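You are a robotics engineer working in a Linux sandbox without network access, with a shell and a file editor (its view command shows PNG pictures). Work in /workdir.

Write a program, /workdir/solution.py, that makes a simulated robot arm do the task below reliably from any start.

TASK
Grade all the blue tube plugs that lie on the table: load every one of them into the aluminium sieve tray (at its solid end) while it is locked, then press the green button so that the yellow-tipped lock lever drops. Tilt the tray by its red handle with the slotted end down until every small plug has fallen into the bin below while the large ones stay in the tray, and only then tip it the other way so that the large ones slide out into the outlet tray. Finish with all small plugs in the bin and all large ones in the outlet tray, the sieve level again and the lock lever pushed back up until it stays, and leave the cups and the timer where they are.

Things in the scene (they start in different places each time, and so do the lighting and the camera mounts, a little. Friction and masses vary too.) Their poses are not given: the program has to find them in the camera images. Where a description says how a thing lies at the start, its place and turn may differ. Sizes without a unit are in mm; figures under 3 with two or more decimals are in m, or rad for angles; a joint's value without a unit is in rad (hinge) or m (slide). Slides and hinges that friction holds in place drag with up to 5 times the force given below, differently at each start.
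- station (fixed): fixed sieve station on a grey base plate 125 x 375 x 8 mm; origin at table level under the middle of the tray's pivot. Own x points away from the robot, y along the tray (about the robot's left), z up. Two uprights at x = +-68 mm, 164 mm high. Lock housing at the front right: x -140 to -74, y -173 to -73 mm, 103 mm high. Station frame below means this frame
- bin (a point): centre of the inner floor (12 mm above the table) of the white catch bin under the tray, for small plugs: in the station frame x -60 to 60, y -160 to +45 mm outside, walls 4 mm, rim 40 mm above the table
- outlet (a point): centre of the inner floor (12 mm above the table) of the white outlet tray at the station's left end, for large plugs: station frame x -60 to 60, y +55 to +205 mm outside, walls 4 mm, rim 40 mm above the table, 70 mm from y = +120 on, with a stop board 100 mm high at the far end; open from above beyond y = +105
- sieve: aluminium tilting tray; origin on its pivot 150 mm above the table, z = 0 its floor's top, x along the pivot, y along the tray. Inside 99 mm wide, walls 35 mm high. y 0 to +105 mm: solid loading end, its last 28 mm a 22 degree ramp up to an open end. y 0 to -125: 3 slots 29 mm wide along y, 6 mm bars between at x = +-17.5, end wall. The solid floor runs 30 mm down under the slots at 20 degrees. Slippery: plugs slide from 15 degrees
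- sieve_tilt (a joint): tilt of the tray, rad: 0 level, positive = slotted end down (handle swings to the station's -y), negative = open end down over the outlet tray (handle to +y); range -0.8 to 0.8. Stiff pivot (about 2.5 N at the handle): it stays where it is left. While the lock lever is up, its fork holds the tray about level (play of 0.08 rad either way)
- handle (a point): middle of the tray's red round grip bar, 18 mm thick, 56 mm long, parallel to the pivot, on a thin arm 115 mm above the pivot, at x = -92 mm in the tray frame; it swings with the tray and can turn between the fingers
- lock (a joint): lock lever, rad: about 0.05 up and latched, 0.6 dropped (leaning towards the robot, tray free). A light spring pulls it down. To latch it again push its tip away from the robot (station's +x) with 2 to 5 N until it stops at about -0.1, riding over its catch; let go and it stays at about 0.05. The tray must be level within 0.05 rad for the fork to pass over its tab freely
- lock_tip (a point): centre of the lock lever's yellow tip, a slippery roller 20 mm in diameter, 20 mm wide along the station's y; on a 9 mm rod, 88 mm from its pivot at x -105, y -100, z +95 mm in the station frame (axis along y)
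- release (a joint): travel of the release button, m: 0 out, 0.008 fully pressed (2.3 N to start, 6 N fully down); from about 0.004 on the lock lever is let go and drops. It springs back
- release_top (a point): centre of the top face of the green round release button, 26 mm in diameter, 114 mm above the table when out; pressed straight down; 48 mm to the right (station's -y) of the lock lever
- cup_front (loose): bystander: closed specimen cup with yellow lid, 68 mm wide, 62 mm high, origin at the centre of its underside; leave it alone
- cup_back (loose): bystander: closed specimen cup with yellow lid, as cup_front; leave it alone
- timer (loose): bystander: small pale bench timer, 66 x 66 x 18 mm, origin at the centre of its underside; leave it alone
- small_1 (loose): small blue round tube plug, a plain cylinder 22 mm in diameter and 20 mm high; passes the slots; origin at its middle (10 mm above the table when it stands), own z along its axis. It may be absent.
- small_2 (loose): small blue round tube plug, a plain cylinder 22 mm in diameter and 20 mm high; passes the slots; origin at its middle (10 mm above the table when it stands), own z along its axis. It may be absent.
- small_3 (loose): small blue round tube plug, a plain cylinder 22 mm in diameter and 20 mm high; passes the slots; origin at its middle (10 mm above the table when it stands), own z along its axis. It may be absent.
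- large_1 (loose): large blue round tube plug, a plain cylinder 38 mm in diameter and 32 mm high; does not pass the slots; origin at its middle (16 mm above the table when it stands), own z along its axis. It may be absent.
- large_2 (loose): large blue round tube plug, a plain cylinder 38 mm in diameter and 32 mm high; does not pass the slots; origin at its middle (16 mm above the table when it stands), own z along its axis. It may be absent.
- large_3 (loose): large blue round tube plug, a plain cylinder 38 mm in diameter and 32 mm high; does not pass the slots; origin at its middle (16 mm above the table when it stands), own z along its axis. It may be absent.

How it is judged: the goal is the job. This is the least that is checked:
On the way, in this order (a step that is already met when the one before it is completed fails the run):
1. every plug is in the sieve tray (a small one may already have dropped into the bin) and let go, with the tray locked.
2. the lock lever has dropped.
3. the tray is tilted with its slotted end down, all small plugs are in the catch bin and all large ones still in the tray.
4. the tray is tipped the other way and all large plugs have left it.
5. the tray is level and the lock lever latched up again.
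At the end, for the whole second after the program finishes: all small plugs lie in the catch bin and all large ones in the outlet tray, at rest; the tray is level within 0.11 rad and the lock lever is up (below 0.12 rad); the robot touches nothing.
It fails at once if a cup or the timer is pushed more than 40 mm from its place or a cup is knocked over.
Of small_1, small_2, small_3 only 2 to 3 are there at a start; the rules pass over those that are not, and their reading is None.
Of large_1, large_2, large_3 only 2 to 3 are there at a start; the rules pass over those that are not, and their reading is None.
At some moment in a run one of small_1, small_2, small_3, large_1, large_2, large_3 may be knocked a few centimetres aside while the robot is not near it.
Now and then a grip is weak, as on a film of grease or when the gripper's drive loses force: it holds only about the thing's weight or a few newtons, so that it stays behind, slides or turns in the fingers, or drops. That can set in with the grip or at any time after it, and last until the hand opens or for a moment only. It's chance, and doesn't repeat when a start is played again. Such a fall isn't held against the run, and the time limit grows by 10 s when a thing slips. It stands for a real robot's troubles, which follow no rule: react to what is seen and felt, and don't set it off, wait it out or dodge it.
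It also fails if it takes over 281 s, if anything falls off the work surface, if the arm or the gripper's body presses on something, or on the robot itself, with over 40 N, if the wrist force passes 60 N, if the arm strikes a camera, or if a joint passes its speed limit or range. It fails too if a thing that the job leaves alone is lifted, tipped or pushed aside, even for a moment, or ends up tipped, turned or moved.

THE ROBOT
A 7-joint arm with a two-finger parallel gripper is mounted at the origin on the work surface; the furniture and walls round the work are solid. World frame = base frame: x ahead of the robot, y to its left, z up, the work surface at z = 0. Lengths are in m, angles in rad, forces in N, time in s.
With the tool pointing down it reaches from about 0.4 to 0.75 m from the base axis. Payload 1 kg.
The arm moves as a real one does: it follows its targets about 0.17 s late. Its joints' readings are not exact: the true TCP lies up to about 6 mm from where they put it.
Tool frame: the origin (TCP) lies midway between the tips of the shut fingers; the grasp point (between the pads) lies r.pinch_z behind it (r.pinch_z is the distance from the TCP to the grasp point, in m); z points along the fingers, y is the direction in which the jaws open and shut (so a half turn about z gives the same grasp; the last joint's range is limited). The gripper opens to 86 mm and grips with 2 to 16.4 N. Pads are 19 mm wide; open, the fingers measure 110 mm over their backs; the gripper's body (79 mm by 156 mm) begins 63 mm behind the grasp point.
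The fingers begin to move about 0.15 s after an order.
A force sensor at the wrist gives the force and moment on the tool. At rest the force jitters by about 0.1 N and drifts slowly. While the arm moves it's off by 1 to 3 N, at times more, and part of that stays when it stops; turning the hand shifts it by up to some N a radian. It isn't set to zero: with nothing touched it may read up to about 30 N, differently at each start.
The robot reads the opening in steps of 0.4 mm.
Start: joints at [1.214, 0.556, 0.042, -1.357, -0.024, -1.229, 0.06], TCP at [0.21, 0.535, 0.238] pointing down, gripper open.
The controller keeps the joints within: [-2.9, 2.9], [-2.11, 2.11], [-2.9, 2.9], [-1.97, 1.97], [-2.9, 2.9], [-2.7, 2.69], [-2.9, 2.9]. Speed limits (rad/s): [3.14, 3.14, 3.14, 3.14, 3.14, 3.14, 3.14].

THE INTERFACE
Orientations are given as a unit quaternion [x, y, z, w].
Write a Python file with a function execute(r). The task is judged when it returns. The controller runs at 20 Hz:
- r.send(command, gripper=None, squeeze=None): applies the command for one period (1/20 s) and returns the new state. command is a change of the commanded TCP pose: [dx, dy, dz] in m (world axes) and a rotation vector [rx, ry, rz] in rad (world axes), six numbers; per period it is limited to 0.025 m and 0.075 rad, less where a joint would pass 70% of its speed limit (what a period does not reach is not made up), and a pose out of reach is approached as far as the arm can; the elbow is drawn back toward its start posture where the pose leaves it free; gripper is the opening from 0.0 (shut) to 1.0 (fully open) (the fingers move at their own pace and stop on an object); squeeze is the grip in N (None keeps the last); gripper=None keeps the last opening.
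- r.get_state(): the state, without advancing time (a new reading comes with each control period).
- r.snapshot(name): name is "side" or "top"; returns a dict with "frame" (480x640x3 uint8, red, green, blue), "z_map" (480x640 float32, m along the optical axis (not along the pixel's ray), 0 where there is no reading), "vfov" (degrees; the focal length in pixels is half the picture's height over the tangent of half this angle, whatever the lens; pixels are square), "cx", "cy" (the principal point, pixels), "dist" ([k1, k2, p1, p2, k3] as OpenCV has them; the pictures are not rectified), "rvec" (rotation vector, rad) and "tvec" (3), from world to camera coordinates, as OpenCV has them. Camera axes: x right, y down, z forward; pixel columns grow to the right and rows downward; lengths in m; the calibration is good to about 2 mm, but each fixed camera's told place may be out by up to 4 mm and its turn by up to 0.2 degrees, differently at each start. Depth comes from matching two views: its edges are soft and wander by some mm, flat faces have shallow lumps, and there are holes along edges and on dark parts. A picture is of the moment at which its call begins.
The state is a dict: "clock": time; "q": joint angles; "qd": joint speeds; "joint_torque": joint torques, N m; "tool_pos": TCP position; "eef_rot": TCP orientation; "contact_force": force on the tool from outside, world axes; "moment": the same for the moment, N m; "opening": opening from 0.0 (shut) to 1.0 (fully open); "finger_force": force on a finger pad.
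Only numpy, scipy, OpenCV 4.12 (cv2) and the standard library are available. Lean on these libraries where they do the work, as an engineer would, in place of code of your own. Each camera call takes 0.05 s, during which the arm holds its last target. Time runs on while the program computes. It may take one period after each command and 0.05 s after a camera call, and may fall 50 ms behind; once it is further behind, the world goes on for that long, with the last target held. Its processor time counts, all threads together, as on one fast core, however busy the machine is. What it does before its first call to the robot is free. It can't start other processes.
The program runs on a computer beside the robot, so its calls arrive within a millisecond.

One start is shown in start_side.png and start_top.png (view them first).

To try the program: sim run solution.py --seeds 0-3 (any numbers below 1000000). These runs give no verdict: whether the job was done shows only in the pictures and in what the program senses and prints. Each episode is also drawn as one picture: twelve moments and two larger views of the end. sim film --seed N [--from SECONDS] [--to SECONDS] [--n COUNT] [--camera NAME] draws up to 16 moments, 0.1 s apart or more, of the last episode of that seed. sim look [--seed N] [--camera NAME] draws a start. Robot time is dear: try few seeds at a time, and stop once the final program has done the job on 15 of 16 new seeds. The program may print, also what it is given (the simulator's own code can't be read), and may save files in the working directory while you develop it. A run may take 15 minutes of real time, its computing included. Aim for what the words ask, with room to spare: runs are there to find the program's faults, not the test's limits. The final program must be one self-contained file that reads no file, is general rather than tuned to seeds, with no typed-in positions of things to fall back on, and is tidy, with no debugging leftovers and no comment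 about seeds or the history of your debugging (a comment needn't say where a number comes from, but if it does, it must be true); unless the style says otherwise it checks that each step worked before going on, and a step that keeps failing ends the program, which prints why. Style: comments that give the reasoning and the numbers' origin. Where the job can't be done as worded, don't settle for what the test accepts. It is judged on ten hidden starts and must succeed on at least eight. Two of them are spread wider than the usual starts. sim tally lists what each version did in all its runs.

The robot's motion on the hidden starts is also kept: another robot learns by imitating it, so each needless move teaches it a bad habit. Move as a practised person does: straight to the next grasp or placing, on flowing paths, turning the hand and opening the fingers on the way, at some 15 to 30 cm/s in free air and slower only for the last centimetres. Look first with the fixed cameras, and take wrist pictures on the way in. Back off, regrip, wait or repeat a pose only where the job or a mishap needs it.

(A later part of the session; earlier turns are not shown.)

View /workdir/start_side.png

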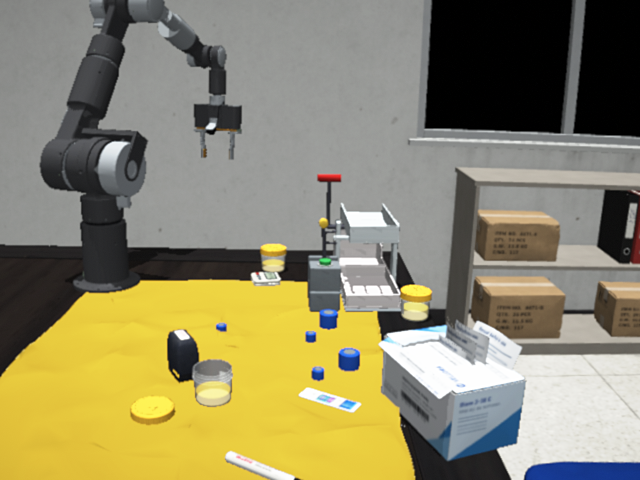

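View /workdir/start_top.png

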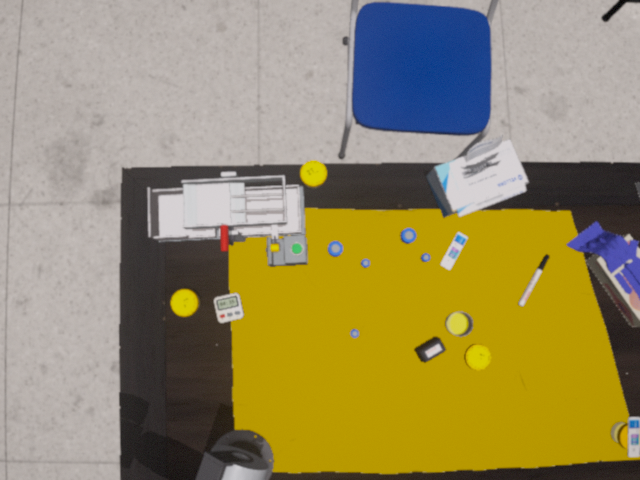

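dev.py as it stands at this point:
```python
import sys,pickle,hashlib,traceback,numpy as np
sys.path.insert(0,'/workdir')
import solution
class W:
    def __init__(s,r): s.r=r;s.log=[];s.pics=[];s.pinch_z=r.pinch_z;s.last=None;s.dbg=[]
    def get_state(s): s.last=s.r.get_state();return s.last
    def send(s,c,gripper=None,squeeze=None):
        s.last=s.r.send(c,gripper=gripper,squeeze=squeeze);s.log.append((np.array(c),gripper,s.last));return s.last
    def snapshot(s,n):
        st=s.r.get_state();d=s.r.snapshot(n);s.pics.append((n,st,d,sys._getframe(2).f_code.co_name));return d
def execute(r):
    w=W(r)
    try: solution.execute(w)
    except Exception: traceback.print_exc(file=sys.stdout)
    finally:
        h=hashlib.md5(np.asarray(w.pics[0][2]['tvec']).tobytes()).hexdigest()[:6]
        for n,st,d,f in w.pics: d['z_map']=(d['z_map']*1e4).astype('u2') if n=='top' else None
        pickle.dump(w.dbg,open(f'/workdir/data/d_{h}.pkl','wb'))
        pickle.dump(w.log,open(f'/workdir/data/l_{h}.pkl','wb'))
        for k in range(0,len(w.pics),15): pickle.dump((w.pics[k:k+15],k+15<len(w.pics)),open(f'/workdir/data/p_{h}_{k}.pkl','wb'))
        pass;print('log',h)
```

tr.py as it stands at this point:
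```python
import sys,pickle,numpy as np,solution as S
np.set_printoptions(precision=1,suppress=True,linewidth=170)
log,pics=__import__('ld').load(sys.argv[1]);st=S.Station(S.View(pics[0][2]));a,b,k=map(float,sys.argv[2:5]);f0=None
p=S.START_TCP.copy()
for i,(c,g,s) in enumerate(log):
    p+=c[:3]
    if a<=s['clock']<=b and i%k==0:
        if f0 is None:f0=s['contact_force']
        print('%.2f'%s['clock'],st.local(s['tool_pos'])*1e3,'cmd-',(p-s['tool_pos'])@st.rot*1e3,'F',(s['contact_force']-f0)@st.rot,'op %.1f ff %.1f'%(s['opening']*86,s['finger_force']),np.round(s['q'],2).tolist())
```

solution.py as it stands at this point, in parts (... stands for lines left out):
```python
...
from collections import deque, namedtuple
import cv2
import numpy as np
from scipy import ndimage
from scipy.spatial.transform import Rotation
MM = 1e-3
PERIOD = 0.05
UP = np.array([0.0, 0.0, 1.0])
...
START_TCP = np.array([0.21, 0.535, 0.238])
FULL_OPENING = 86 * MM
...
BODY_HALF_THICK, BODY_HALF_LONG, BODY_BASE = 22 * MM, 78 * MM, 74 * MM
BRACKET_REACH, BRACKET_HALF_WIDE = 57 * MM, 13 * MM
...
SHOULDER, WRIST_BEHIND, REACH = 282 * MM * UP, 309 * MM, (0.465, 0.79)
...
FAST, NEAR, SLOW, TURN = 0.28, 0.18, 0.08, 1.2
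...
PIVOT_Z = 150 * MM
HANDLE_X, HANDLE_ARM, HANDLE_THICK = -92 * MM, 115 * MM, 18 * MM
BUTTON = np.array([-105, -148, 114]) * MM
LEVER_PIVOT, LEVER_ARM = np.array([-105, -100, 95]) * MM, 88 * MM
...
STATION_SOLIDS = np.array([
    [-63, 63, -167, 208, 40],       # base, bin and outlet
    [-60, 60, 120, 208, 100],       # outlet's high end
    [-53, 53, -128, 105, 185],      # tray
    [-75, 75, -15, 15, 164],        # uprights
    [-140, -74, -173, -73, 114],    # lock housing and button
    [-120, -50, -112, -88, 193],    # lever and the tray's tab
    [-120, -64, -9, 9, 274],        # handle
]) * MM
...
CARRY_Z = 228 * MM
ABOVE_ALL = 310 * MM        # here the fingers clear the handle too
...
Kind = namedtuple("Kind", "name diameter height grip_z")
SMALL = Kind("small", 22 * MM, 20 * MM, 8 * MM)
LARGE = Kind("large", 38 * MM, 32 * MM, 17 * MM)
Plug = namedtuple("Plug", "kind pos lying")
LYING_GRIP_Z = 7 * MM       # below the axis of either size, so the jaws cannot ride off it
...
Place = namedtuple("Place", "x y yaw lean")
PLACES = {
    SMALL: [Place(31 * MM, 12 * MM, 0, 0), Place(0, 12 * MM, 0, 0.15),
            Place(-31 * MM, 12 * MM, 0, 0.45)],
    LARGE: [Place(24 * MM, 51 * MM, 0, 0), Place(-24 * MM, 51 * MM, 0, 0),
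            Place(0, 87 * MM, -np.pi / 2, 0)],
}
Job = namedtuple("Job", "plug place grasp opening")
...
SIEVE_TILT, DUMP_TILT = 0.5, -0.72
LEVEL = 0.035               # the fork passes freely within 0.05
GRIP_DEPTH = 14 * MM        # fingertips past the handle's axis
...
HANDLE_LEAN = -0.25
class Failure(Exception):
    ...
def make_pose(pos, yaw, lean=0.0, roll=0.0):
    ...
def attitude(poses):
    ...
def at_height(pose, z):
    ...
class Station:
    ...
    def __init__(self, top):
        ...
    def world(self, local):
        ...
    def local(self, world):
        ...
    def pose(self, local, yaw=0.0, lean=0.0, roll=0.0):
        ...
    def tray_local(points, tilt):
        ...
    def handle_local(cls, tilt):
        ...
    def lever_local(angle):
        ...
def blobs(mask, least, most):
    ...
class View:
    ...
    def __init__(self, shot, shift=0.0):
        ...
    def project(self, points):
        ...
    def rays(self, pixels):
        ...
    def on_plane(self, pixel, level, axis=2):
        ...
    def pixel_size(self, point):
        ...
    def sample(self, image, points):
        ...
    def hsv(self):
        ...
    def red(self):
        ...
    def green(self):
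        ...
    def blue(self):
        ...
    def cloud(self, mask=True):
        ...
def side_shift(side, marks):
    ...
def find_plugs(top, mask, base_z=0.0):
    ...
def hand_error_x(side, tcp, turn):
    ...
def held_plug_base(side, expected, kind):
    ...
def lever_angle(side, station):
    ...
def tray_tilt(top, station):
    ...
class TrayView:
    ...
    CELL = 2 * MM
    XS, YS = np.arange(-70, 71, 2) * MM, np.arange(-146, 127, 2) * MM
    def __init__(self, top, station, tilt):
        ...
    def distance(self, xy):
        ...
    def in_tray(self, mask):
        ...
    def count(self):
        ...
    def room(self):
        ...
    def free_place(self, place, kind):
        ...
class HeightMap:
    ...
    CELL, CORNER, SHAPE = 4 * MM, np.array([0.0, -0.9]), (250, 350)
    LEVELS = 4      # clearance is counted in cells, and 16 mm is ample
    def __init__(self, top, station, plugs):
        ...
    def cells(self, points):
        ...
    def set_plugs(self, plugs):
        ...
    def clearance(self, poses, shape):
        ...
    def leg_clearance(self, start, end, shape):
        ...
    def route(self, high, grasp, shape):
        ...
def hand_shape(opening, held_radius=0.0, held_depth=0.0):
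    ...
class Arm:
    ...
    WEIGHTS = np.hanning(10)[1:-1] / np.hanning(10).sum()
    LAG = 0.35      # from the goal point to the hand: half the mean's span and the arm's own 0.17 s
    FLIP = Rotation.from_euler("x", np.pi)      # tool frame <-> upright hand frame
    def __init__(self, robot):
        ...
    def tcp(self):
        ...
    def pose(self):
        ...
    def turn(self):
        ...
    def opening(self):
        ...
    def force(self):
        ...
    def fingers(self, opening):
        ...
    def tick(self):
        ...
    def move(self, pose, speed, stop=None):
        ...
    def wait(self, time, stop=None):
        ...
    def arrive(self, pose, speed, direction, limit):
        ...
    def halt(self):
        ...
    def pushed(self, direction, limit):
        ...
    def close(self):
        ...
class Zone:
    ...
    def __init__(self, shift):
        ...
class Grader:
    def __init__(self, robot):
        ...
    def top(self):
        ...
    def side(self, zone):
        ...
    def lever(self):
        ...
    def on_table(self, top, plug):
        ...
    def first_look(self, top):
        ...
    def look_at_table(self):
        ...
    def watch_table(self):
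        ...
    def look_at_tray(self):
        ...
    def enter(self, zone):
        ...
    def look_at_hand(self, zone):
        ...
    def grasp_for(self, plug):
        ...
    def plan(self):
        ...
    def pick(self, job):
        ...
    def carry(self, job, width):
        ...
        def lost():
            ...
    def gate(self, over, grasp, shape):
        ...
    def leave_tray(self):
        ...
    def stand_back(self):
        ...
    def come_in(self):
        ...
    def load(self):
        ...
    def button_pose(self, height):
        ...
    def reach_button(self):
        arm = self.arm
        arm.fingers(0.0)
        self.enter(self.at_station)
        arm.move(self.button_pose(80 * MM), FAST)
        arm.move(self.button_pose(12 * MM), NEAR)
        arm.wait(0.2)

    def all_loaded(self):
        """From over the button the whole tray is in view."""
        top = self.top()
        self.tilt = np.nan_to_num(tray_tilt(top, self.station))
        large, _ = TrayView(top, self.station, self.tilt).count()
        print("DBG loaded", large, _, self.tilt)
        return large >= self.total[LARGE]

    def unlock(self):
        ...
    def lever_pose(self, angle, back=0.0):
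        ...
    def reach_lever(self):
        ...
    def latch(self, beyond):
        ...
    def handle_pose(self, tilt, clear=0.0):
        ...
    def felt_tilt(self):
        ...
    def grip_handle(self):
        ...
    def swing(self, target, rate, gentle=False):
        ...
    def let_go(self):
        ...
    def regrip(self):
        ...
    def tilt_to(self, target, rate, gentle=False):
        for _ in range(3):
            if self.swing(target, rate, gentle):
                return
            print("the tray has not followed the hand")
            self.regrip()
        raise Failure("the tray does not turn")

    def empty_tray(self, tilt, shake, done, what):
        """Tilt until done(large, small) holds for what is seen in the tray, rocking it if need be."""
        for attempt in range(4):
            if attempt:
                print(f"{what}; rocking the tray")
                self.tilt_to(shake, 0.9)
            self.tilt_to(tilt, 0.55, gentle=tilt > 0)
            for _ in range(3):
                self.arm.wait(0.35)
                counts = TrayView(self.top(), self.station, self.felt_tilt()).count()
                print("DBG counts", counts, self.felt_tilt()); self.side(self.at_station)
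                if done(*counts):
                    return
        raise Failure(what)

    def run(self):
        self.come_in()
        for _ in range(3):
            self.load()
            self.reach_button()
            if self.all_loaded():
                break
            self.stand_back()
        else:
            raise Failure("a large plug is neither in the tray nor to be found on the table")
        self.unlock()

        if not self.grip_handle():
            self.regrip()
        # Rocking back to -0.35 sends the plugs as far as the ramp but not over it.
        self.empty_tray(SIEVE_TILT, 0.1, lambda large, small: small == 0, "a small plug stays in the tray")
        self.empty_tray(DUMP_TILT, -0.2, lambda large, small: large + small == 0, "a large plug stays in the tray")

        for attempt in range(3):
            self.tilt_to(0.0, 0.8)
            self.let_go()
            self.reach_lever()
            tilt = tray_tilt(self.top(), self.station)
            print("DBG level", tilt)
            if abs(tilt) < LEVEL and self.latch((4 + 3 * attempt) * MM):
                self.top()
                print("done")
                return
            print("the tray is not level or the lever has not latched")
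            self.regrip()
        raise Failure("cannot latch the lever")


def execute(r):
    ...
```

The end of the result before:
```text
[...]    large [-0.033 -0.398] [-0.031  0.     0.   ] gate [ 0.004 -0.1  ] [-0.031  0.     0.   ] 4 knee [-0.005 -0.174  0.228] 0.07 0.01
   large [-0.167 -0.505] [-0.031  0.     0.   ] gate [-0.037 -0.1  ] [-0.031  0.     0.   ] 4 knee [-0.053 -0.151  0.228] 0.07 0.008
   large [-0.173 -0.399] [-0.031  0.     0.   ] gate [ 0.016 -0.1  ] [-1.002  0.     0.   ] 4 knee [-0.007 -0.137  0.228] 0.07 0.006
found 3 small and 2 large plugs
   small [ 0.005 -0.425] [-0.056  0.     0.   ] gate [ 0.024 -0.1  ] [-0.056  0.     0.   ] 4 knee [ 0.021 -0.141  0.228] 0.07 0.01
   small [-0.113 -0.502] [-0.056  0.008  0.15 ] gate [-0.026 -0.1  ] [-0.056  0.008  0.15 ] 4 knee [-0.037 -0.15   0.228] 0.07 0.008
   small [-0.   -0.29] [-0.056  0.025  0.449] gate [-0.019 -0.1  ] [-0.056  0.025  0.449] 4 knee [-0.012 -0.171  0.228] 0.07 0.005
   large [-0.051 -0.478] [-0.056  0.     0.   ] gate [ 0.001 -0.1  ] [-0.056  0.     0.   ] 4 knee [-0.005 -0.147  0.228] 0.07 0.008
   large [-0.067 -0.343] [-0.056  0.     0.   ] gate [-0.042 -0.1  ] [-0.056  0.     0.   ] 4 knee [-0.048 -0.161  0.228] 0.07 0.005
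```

```bash
cd /workdir; sim run dev.py --seeds 0-2
```

```text
seed 0: ran (55.2 s, 0.05 s of it while the program computed)
  peaks (forces smoothed over 0.04 s; joint_speed as a share of its limit): {'wrist_N': 23.43, 'joint_speed': 0.51}
  printed:
    found 2 small and 3 large plugs
    DBG err table 3.3 [3.3 0.  0. ]
    DBG err table 8.2 [5.8 0.  0. ]
    DBG grip 5.5 small False 21.7 [  30. -395.    8.] [-0.12  0.    0.  ] 0.07
    DBG err tray 1.8 [1.8 0.  0. ]
    DBG hang True [ 1.7  0.  -6.2] True
    DBG err table 3.3 [3.3 0.  0. ]
    DBG grip 12.1 small False 21.7 [ -73. -233.    8.] [-0.64  0.09  0.12] 0.1
    DBG set miss [2.5 2.5 4.6] [ 31.5  14.5 160. ]
    DBG err tray 1.0 [1.4 2.8 0. ]
    DBG hang True [ 2.9  0.  -7.8] True
    DBG err table 3.3 [3.3 2.8 0. ]
    DBG grip 18.7 large False 37.9 [ -68. -442.   17.] [-0.12  0.    0.  ] 0.07
    DBG set miss [2.4 2.  4.8] [  1.3  11.6 160. ]
    DBG err tray 0.8 [1.  2.5 0. ]
    DBG hang True [ -1.6   0.  -16.4] True
    DBG err table 4.2 [3.3 2.5 0. ]
    DBG grip 26.1 large False 37.9 [-141. -504.   17.] [-0.12  0.    0.  ] 0.07
    DBG set miss [ 1.7  3.8 10.6] [ 24.9  52.3 166. ]
    DBG err tray -0.2 [0.9 2.8 0. ]
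    DBG hang True [ -0.9   0.  -16.9] True
    DBG err table 2.8 [3.3 2.8 0. ]
    DBG grip 33.2 large False 37.9 [-148. -279.   17.] [-0.12  0.    0.  ] 0.07
    DBG set miss [ 0.9  2.1 10.7] [-23.5  50.4 166. ]
    DBG err tray 0.8 [0.8 2.5 0. ]
    DBG hang True [ -0.6   0.  -17.3] True
    DBG ring 1.0 DBG blob [0.03  0.054] 148 147 [0.186 0.188 0.189]
    DBG ring 1.0 DBG blob [0.004 0.084] 147 147 [0.19  0.192 0.194]
    DBG ring 1.0 DBG blob [-0.022  0.054] 147 146 [0.186 0.188 0.19 ]
    DBG blob [0.001 0.012] 98 98 [0.168 0.172 0.175]
    DBG blob [0.031 0.015] 102 102 [0.166 0.17  0.175]
    DBG loaded 3 2 -0.009999999999999232
    DBG press 39.75 [ 0.0001  0.0053 -0.0047]
    DBG handle 42.3 0.02637999662564862
    DBG swing 44.65 0.5 0.497 0.088
    DBG ring 1.0 DBG blob [-0.026 -0.112] 148 148 [0.126 0.131 0.134]
    DBG ring 1.0 DBG blob [ 0.034 -0.112] 148 148 [0.128 0.131 0.134]
    DBG ring 1.0 DBG blob [-0.008 -0.064] 148 145 [0.14  0.144 0.146]
    DBG ring 0.87 DBG blob [ 0.002 -0.094] 147 127 [0.05  0.099 0.126]
    DBG counts (3, 0) 0.5133008663600187
    DBG swing 47.8 -0.72 -0.717 -0.055
    DBG ring 0.93 DBG blob [-0.026  0.112] 148 148 [0.053 0.055 0.058]
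    DBG counts (0, 0) -0.7576808184364858
    DBG swing 49.8 0.0 -0.01 0.124
    DBG level 0.020000000000000795
    DBG latch 52.9 [-0.1146 -0.0968  0.1728] -0.13499999999999993
    DBG lever 0.045000000000000207
    done
    log 711be6
seed 1: ran (49.31 s, 0.06 s of it while the program computed)
  peaks (forces smoothed over 0.04 s; joint_speed as a share of its limit): {'wrist_N': 15.05, 'joint_speed': 0.36}
  printed:
    found 2 small and 2 large plugs
    DBG err table -1.8 [-1.8  0.   0. ]
    DBG err table 1.0 [-0.4  0.   0. ]
    DBG grip 5.4 small False 21.7 [-108. -422.    8.] [0.11 0.   0.  ] 0.07
    DBG err tray -5.2 [-5.2  0.   0. ]
    DBG hang True [-0.8  0.  -3.8] True
    DBG err table -1.2 [-1.2  0.   0. ]
    DBG grip 12.5 small False 21.7 [-146. -457.    8.] [ 0.11 -0.02  0.15] 0.07
    DBG set miss [-2.8  8.5  4.7] [ 34.7  21.2 160. ]
    DBG err tray -5.0 [-5.1  8.7  0. ]
    DBG hang True [-1.9  0.  -7.2] True
    DBG err table -0.2 [-0.8  8.7  0. ]
    DBG grip 19.9 large False 37.9 [-228. -480.   17.] [0.11 0.   0.  ] 0.07
    DBG set miss [-4.1  8.1  4.8] [  1.2  11.6 160. ]
    DBG err tray -5.2 [-5.2  8.6  0. ]
    DBG hang True [ -1.4   0.  -16.8] True
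    DBG err table 0.2 [-0.2  8.6  0. ]
    DBG grip 27.6 large False 37.9 [-279. -438.   17.] [0.11 0.   0.  ] 0.07
    DBG err tray -5.5 [-5.2  8.6  0. ]
    DBG hang False [ -0.  -0. -17.] True
    DBG ring 1.0 DBG blob [0.026 0.052] 147 147 [0.179 0.182 0.185]
    DBG ring 1.0 DBG blob [-0.022  0.052] 147 146 [0.18  0.182 0.185]
    DBG blob [0.001 0.012] 102 102 [0.16  0.164 0.168]
    DBG blob [0.035 0.018] 77 76 [0.157 0.162 0.166]
    DBG loaded 2 2 0.0025000000000007794
    DBG press 34.2583 [ 0.0004  0.0056 -0.0046]
    DBG handle 36.8083 -0.004434469609484845
    DBG swing 38.96 0.5 0.493 0.009
    DBG ring 1.0 DBG blob [ 0.036 -0.11 ] 148 148 [0.123 0.126 0.128]
    DBG ring 0.8 DBG blob [-0.022 -0.098] 148 148 [0.122 0.129 0.132]
    DBG counts (2, 0) 0.506957448099535
    DBG swing 42.01 -0.72 -0.712 -0.027
    DBG counts (0, 0) -0.7610720862171273
    DBG swing 43.96 0.0 -0.001 0.034
    DBG level 0.020000000000000795
    DBG latch 47.0083 [-0.1144 -0.0966  0.1727] -0.13499999999999995
    DBG lever 0.0400000000000002
    done
    log 877fd5
seed 2: ran (54.6 s)
  peaks (forces smoothed over 0.04 s; joint_speed as a share of its limit): {'wrist_N': 19.68, 'joint_speed': 0.52}
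  printed:
    found 2 small and 3 large plugs
    DBG err table 1.8 [1.8 0.  0. ]
    DBG err table 3.8 [2.8 0.  0. ]
    DBG grip 5.2 small False 21.7 [-228. -363.    8.] [-0.1  0.   0. ] 0.07
    DBG err tray 0.2 [0.2 0.  0. ]
    DBG hang True [-1.6  0.  -5.5] True
    DBG err table 4.0 [3.8 0.  0. ]
    DBG grip 11.9 small False 21.7 [-137. -247.    8.] [ 0.68 -0.09  0.12] 0.1
    DBG set miss [2.2 6.2 5.6] [ 32.3  18.5 160. ]
    DBG err tray 2.0 [1.1 6.4 0. ]
    DBG hang True [-4.1  0.  -8.9] True
    DBG err table 4.2 [3.9 6.4 0. ]
    DBG grip 18.4 large False 37.9 [  15. -429.   17.] [-0.1  0.   0. ] 0.07
    DBG set miss [0.8 5.  5.2] [-1.00e-01  1.12e+01  1.60e+02]
    DBG err tray 0.8 [0.8 5.7 0. ]
    DBG hang True [ -0.9   0.  -15.5] True
    DBG err table 1.2 [3.8 5.7 0. ]
    DBG grip 25.2 large False 37.9 [   9. -271.   17.] [-0.1  0.   0. ] 0.1
    DBG set miss [ 1.6  5.1 10.4] [ 25.4  50.7 166. ]
    DBG err tray 0.2 [0.5 5.2 0. ]
    DBG hang True [  1.5   0.  -17. ] True
    DBG err table None [3.8 5.2 0. ]
    DBG grip 32.1 large False 37.9 [-125. -484.   17.] [-0.1  0.   0. ] 0.07
    DBG set miss [ 0.5  2.7 10.8] [-23.5  48.8 166. ]
    DBG err tray -0.2 [0.2 5.2 0. ]
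    DBG hang True [  0.7   0.  -16.7] True
    DBG ring 1.0 DBG blob [0.028 0.054] 146 146 [0.186 0.188 0.189]
    DBG ring 1.0 DBG blob [-0.022  0.05 ] 148 148 [0.184 0.186 0.188]
    DBG ring 1.0 DBG blob [0.002 0.082] 147 147 [0.189 0.191 0.194]
    DBG blob [-0.     0.011] 102 101 [0.165 0.169 0.174]
    DBG blob [0.028 0.015] 108 107 [0.166 0.17  0.174]
    DBG loaded 3 2 -0.012499999999999234
    DBG press 39.1 [ 0.0001  0.0053 -0.0047]
    DBG handle 41.65 0.013621779224919887
    DBG swing 44.05 0.5 0.495 0.072
    DBG ring 1.0 DBG blob [ 0.034 -0.112] 148 148 [0.124 0.128 0.132]
    DBG ring 1.0 DBG blob [-0.028 -0.112] 147 147 [0.123 0.126 0.129]
    DBG ring 1.0 DBG blob [-0.008 -0.062] 148 147 [0.131 0.139 0.145]
    DBG ring 0.81 DBG blob [ 0.    -0.094] 147 92 [0.087 0.111 0.121]
    DBG counts (4, 0) 0.5075885959739865
    DBG swing 47.2 -0.72 -0.72 -0.065
    DBG blob [-0.002  0.108] 37 37 [0.05  0.056 0.059]
    DBG counts (0, 0) -0.7565000226760948
    DBG swing 49.2 0.0 -0.003 0.093
    DBG level 0.022500000000000797
    DBG latch 52.3 [-0.1159 -0.0967  0.1728] -0.13499999999999993
    DBG lever 0.045000000000000207
    done
    log 57287a
seed 0 drawn, picture: /workdir/pics/film_15_0.png
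seed 1 drawn, picture: /workdir/pics/film_15_1.png
seed 2 drawn, picture: /workdir/pics/film_15_2.png
3 run
```

```bash
cd /workdir; cat > ends.py <<'E'
import sys,cv2,numpy as np,solution as S,ld
rows=[]
for h in sys.argv[1:]:
    log,pics=ld.load(h);st=S.Station(S.View(pics[0][2]))
    T=[p for p in pics if p[0]=='top'];e=[p for p in T if p[3]=='empty_tray']
    sel=[p for p in T if p[3]=='all_loaded'][-1:]+e[:1]+e[-1:]+T[-1:]
    ims=[]
    for n,s,d,f in sel:
        V=S.View(d);u,v=V.project(st.world([-.02,0.01,.1]))[0].round()
        im=cv2.resize(cv2.getRectSubPix(V.rgb[...,::-1].copy(),(191,101),(u,v)),None,fx=2.5,fy=2.5,interpolation=cv2.INTER_CUBIC)
        cv2.putText(im,f"{h} {f} {s['clock']:.1f}",(4,16),0,.55,(0,0,255),2);ims.append(im)
    while len(ims)<4: ims.append(ims[0]*0)
    rows.append(np.hstack(ims))
cv2.imwrite('pics/ends.png',np.vstack(rows))
E
python3 ends.py 711be6 877fd5 57287a; python3 -c "
import pickle
for r in pickle.load(open('data/d_711be6.pkl','rb'))[::3]: print('%.2f aim %.3f lead %.3f tilt %.3f'%r)"; python3 tr.py 711be6 39 53.5 4 | cut -c1-105
```

View /workdir/pics/ends.png

```text
42.35 aim 0.018 lead 0.000 tilt -0.010
42.50 aim 0.100 lead 0.000 tilt -0.010
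42.65 aim 0.183 lead 0.000 tilt -0.010
42.80 aim 0.228 lead 0.039 tilt -0.008
42.95 aim 0.292 lead 0.100 tilt 0.012
43.10 aim 0.319 lead 0.123 tilt 0.084
43.25 aim 0.346 lead 0.126 tilt 0.140
43.40 aim 0.373 lead 0.127 tilt 0.186
43.55 aim 0.400 lead 0.122 tilt 0.218
43.70 aim 0.427 lead 0.119 tilt 0.247
43.85 aim 0.454 lead 0.117 tilt 0.275
44.00 aim 0.481 lead 0.115 tilt 0.304
44.15 aim 0.527 lead 0.113 tilt 0.334
44.30 aim 0.574 lead 0.104 tilt 0.379
44.45 aim 0.585 lead 0.089 tilt 0.422
44.60 aim 0.587 lead 0.089 tilt 0.474
45.25 aim 0.458 lead -0.000 tilt 0.513
45.40 aim 0.376 lead -0.000 tilt 0.514
45.55 aim 0.293 lead -0.009 tilt 0.514
45.70 aim 0.211 lead -0.057 tilt 0.497
45.85 aim 0.128 lead -0.081 tilt 0.415
46.00 aim 0.046 lead -0.089 tilt 0.330
46.15 aim -0.037 lead -0.090 tilt 0.245
46.30 aim -0.119 lead -0.087 tilt 0.156
46.45 aim -0.202 lead -0.079 tilt 0.064
46.60 aim -0.284 lead -0.077 tilt -0.016
46.75 aim -0.367 lead -0.076 tilt -0.099
46.90 aim -0.449 lead -0.075 tilt -0.182
47.05 aim -0.532 lead -0.075 tilt -0.265
47.20 aim -0.614 lead -0.074 tilt -0.349
47.35 aim -0.697 lead -0.072 tilt -0.434
47.50 aim -0.751 lead -0.069 tilt -0.519
47.65 aim -0.772 lead -0.067 tilt -0.605
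47.80 aim -0.776 lead -0.055 tilt -0.697
48.45 aim -0.638 lead 0.000 tilt -0.758
48.60 aim -0.518 lead 0.000 tilt -0.758
48.75 aim -0.398 lead 0.033 tilt -0.758
48.90 aim -0.278 lead 0.096 tilt -0.690
49.05 aim -0.158 lead 0.122 tilt -0.573
49.20 aim -0.038 lead 0.130 tilt -0.452
49.35 aim 0.059 lead 0.132 tilt -0.330
49.50 aim 0.101 lead 0.131 tilt -0.208
49.65 aim 0.119 lead 0.132 tilt -0.097
49.80 aim 0.124 lead 0.124 tilt -0.025
39.15 [-104.6 -146.6  129.4] cmd- [-0.9  1.  -6.5] F [0. 0. 0.] op 0.4 ff 0.0 [-0.69, 0.63, 0.28, -1.62, 
39.35 [-105.1 -145.5  122.2] cmd- [-0.3 -0.1 -6.2] F [-0.3 -0.1  0.2] op 0.4 ff 0.0 [-0.68, 0.64, 0.27, -
39.55 [-105.3 -145.4  116. ] cmd- [-0.2 -0.2 -7. ] F [-0.5 -0.3  3. ] op 0.4 ff 1.4 [-0.68, 0.65, 0.27, -
39.75 [-105.3 -145.3  109.3] cmd- [-0.1 -0.3 -5.6] F [-0.8 -3.2 12. ] op 0.4 ff 6.9 [-0.67, 0.66, 0.26, -
39.95 [-105.3 -145.4  109.3] cmd- [-0.1  0.1  0.2] F [-1.1 -2.1 14. ] op 0.4 ff 6.9 [-0.67, 0.66, 0.26, -
40.15 [-105.4 -145.4  109.5] cmd- [-0.  -0.  13.7] F [ 1.8 -2.1  7.5] op 0.4 ff 3.8 [-0.66, 0.66, 0.25, -
40.35 [-110.8 -142.8  125.6] cmd- [ 5.4 -2.5 30.3] F [-0.9  0.3 -0.9] op 0.4 ff 0.0 [-0.66, 0.64, 0.25, -
40.55 [-107.3 -142.8  160.7] cmd- [ 4.   9.2 34.5] F [ 0.7 -1.  -0. ] op 11.9 ff 0.0 [-0.65, 0.59, 0.24, 
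40.75 [-101.9 -126.6  204.2] cmd- [ 3.6 21.2 37.7] F [ 0.3 -1.6  0.1] op 45.8 ff 0.0 [-0.57, 0.49, 0.21, 
41.00 [-96.9 -95.4 255.4] cmd- [ 3.6 22.1 29. ] F [-0.5 -2.1 -0.8] op 49.8 ff 0.0 [-0.41, 0.37, 0.17, -1.
41.20 [-92.3 -59.8 287.3] cmd- [ 2.3 35.2  9.1] F [-0.4 -1.1  1.4] op 50.2 ff 0.0 [-0.25, 0.3, 0.15, -1.6
41.40 [-90.7 -15.  292.7] cmd- [  1.8  13.3 -15. ] F [0.2 0.2 0.2] op 50.2 ff 0.0 [-0.08, 0.25, 0.13, -1.
41.60 [-90.5  -0.1 277.9] cmd- [  1.7  -1.4 -20.3] F [ 0.4 -0.5  0.7] op 50.2 ff 0.0 [-0.01, 0.26, 0.1, -
41.80 [-89.7  -0.3 260.3] cmd- [ 0.8 -1.3 -9.2] F [-0.1 -0.8  0.4] op 50.2 ff 0.0 [0.01, 0.28, 0.08, -1.7
42.00 [-89.   -1.4 253.3] cmd- [ 0.2 -0.2 -2.3] F [ 0.5 -0.6  0.2] op 50.2 ff 0.0 [0.02, 0.29, 0.06, -1.7
42.20 [-89.4  -3.1 251.6] cmd- [ 0.6  1.5 -0.6] F [ 2.2 -4.7  0. ] op 21.3 ff 2.5 [0.03, 0.3, 0.05, -1.77
42.40 [-89.4  -4.7 251.6] cmd- [ 0.6  2.4 -0.6] F [ 1.4 -4.4  3.2] op 17.7 ff 14.0 [0.04, 0.3, 0.04, -1.7
42.60 [-89.4  -4.4 251.5] cmd- [ 0.5 -6.8 -0.8] F [-0.1 -5.2  6.5] op 17.7 ff 14.0 [0.03, 0.3, 0.03, -1.7
42.80 [-89.4  -3.4 250.5] cmd- [  0.5 -18.6  -0.9] F [-7.1  8.  18.2] op 17.7 ff 14.0 [-0.04, 0.29, 0.05,
43.00 [-89.4 -10.3 250.1] cmd- [  0.5 -19.5  -2.1] F [-6.3  8.9 17.6] op 17.7 ff 14.0 [-0.14, 0.29, 0.07,
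43.20 [-89.4 -17.9 249.5] cmd- [  0.5 -17.9  -3.1] F [-1.6  9.1  8.5] op 17.7 ff 14.0 [-0.22, 0.3, 0.09, 
43.40 [-89.5 -23.6 248.5] cmd- [  0.6 -15.8  -3.3] F [-1.9  7.9  9.5] op 17.7 ff 14.0 [-0.28, 0.31, 0.09,
43.60 [-89.5 -27.5 247.6] cmd- [  0.6 -15.3  -3.8] F [-2.4  7.4 10.1] op 17.7 ff 14.0 [-0.32, 0.32, 0.1, 
43.80 [-89.5 -31.2 246.7] cmd- [  0.7 -15.   -4.2] F [-2.8  6.9 11.9] op 17.7 ff 14.0 [-0.35, 0.33, 0.1, 
44.00 [-89.6 -34.9 245.5] cmd- [  0.7 -14.6  -4.6] F [-3.4  5.8 12.4] op 17.7 ff 14.0 [-0.39, 0.34, 0.11,
44.20 [-89.5 -39.4 243.7] cmd- [  0.7 -13.6  -4.5] F [-3.5  3.4 13.5] op 17.7 ff 14.0 [-0.42, 0.35, 0.11,
44.40 [-89.5 -45.1 241.1] cmd- [  0.6 -13.3  -5. ] F [-2.9  3.5 10.5] op 17.7 ff 14.0 [-0.46, 0.37, 0.12,
44.60 [-89.5 -51.  238.1] cmd- [  0.6 -10.2  -3.8] F [-2.5  2.7 11.7] op 17.7 ff 14.0 [-0.51, 0.39, 0.13,
44.80 [-89.5 -53.4 236.8] cmd- [ 0.7 -6.  -1.4] F [-3.1  2.8 11.4] op 17.7 ff 14.0 [-0.53, 0.4, 0.13, -1.
45.00 [-89.4 -53.6 236.3] cmd- [ 0.6 -0.4  2.4] F [-6.3 -3.3 12.3] op 17.7 ff 14.0 [-0.51, 0.39, 0.13, -1
45.30 [-89.4 -54.1 235.6] cmd- [0.5 0.9 3.5] F [-5.5 -4.8  3.4] op 17.7 ff 14.0 [-0.47, 0.38, 0.11, -1.72
45.50 [-89.3 -54.4 235.3] cmd- [0.5 7.9 7. ] F [-4.4 -6.6  0.7] op 17.7 ff 14.0 [-0.45, 0.37, 0.1, -1.73,
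45.70 [-89.2 -51.1 236.8] cmd- [ 0.4 15.   9.4] F [-2.6 -9.4 -3. ] op 17.7 ff 14.0 [-0.36, 0.35, 0.08, -1
45.90 [-89.2 -41.1 241.4] cmd- [ 0.3 15.8  7.5] F [ -1.5 -11.4  -1.7] op 17.7 ff 14.0 [-0.25, 0.32, 0.05,
46.10 [-89.1 -30.6 245. ] cmd- [ 0.3 16.1  5.5] F [ -1.8 -11.5   0.3] op 17.7 ff 14.0 [-0.12, 0.31, 0.01,
46.30 [-89.1 -18.7 247.6] cmd- [ 0.2 15.4  3.3] F [  5.2 -11.3 -10.2] op 17.7 ff 14.0 [0.01, 0.31, -0.03,
46.50 [-89.1  -7.6 248.5] cmd- [ 0.2 15.3  1.5] F [  5.5 -10.3  -5.5] op 17.7 ff 14.0 [0.14, 0.33, -0.07,
46.70 [-89.1   3.2 248.1] cmd- [ 0.3 15.4 -0.2] F [  5.1 -10.3  -1.6] op 17.7 ff 14.0 [0.26, 0.36, -0.11,
46.90 [-89.2  14.  246.6] cmd- [ 0.3 15.2 -1.9] F [ 5.1 -9.9  1.7] op 17.7 ff 14.0 [0.37, 0.41, -0.15, -1
47.10 [-89.2  24.7 243.8] cmd- [ 0.4 14.7 -3.5] F [ 3.6 -9.4  4.8] op 17.7 ff 14.0 [0.46, 0.46, -0.18, -1
47.30 [-89.3  35.1 239.8] cmd- [ 0.4 13.9 -5. ] F [ 3.3 -8.7  6.3] op 17.7 ff 14.0 [0.54, 0.52, -0.21, -1
47.50 [-89.3  45.1 234.6] cmd- [ 0.4 12.7 -6.1] F [ 2.3 -8.   7.5] op 17.7 ff 14.0 [0.61, 0.59, -0.23, -1
47.70 [-89.3  55.1 227.8] cmd- [ 0.5  8.2 -4.1] F [ 1.9 -6.3  7.3] op 17.7 ff 14.0 [0.66, 0.66, -0.24, -1
47.90 [-89.5  61.  222.8] cmd- [ 0.6  3.4 -0.1] F [ 3.2 -5.5  6.3] op 17.7 ff 14.0 [0.69, 0.7, -0.25, -1.
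48.10 [-89.5  62.  221.9] cmd- [ 0.6 -0.7  3.7] F [ 1.7 -5.6  6.3] op 17.7 ff 14.0 [0.7, 0.71, -0.26, -1.
48.40 [-89.5  62.8 221.6] cmd- [ 0.6 -2.1  4.6] F [ 2.  -6.1  0.8] op 17.7 ff 14.0 [0.69, 0.69, -0.26, -1
48.60 [-89.5  63.1 221.6] cmd- [ 0.6 -7.5  8.6] F [ 1.5 -5.5  1.6] op 17.7 ff 14.0 [0.69, 0.68, -0.26, -1
48.80 [-89.5  62.3 223.3] cmd- [  0.6 -19.9  15.3] F [ 2.   3.1 -9.4] op 17.7 ff 14.0 [0.65, 0.62, -0.25,
49.00 [-89.5  49.9 232.9] cmd- [  0.6 -22.2  12.1] F [ 2.7  3.1 -6.5] op 17.7 ff 14.0 [0.56, 0.53, -0.23,
49.20 [-89.4  35.8 240.7] cmd- [  0.6 -23.7   8.5] F [-0.1  7.7 -4.7] op 17.7 ff 14.0 [0.45, 0.44, -0.19,
49.40 [-89.4  20.5 246.1] cmd- [  0.5 -23.9   4.7] F [-0.4  6.9 -1.1] op 17.7 ff 14.0 [0.3, 0.38, -0.14, 
49.60 [-89.4   5.5 248.8] cmd- [  0.5 -19.1   1.8] F [-0.7 10.   1.2] op 17.7 ff 14.0 [0.14, 0.33, -0.09,
49.80 [-89.4  -3.2 249.3] cmd- [  0.5 -14.1   1. ] F [-0.9  8.3  0.5] op 17.7 ff 14.0 [0.04, 0.32, -0.06,
50.00 [-89.4  -6.1 249.4] cmd- [ 0.5 -6.6  1.2] F [-1.6  6.8  0.8] op 17.7 ff 14.0 [0.01, 0.32, -0.05, -1
50.20 [-89.1  -8.5 253.2] cmd- [ 0.   3.7 -2.2] F [-0.4 -1.2  0.7] op 37.5 ff 0.0 [0.08, 0.32, -0.08, -1.
50.40 [-93.5  -1.9 251.9] cmd- [-10.3  -2.7  -0.9] F [ 1.2 -0.4  0.1] op 49.8 ff 0.0 [0.13, 0.32, -0.09, 
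50.60 [-114.9   -5.7  251.3] cmd- [-23.4  -0.3  -1.4] F [0.2 0.2 1.2] op 50.2 ff 0.0 [0.13, 0.33, -0.09, 
50.80 [-144.6   -9.7  246.6] cmd- [-20.5 -19.5 -15.6] F [-1.1  0.7  0.7] op 30.3 ff 0.0 [0.1, 0.33, -0.08
51.00 [-165.9  -38.9  226.1] cmd- [-18.8 -28.4 -26.5] F [ 1.   0.5 -0.7] op 1.4 ff 0.0 [-0.05, 0.35, -0.0
51.20 [-182.8  -76.5  195.2] cmd- [ -8.4 -17.8 -25.3] F [ 1.3 -1.4  0.3] op 0.4 ff 0.0 [-0.22, 0.41, -0.0
51.45 [-188.4  -99.   167.6] cmd- [-0.1 -3.5 -9.3] F [ 0.5 -0.2 -0.3] op 0.4 ff 0.0 [-0.31, 0.47, -0.05, 
51.65 [-188.1 -100.9  159.7] cmd- [11.4 -1.7  1.8] F [-0.9 -0.4 -0.8] op 0.4 ff 0.0 [-0.33, 0.48, -0.04, 
51.85 [-174.2 -100.7  163.1] cmd- [12.9 -1.9  2.8] F [-2.2 -0.9  0.7] op 0.4 ff 1.0 [-0.33, 0.5, -0.03, -
52.05 [-159.6 -101.7  167.2] cmd- [14.7 -0.9  2.9] F [-3.7 -0.4  1.3] op 0.4 ff 1.8 [-0.33, 0.52, -0.02, 
52.25 [-141.9 -102.2  170.9] cmd- [11.  -0.5  1.5] F [-2.6 -0.2  1.2] op 0.4 ff 1.4 [-0.34, 0.54, 0.0, -1
52.45 [-128.1 -102.4  172.6] cmd- [ 7.1 -0.3 -0.1] F [-1.6 -1.   1.5] op 0.4 ff 0.9 [-0.34, 0.55, 0.01, -
52.65 [-119.3 -102.4  172.8] cmd- [ 5.6 -0.2 -0.3] F [-1.4 -0.3  1. ] op 0.4 ff 1.0 [-0.35, 0.57, 0.03, -
52.85 [-115.1 -102.4  172.8] cmd- [ 2.4 -0.2 -0.2] F [-2.6 -0.5  1.3] op 0.4 ff 1.7 [-0.35, 0.57, 0.04, -
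53.10 [-114.9 -102.4  172.8] cmd- [-1.3 -0.3  0.7] F [-4.7 -0.6  1.9] op 0.4 ff 2.4 [-0.35, 0.57, 0.04, -
53.30 [-118.3 -102.6  172.9] cmd- [-22.9  -0.1   7.3] F [-0.2 -1.1 -1. ] op 0.4 ff 0.7 [-0.36, 0.56, 0.04
53.50 [-143.2 -100.4  182.2] cmd- [-23.1  -2.2   4.7] F [-1.1 -0.9 -0.2] op 0.4 ff 0.0 [-0.36, 0.51, 0.04
```

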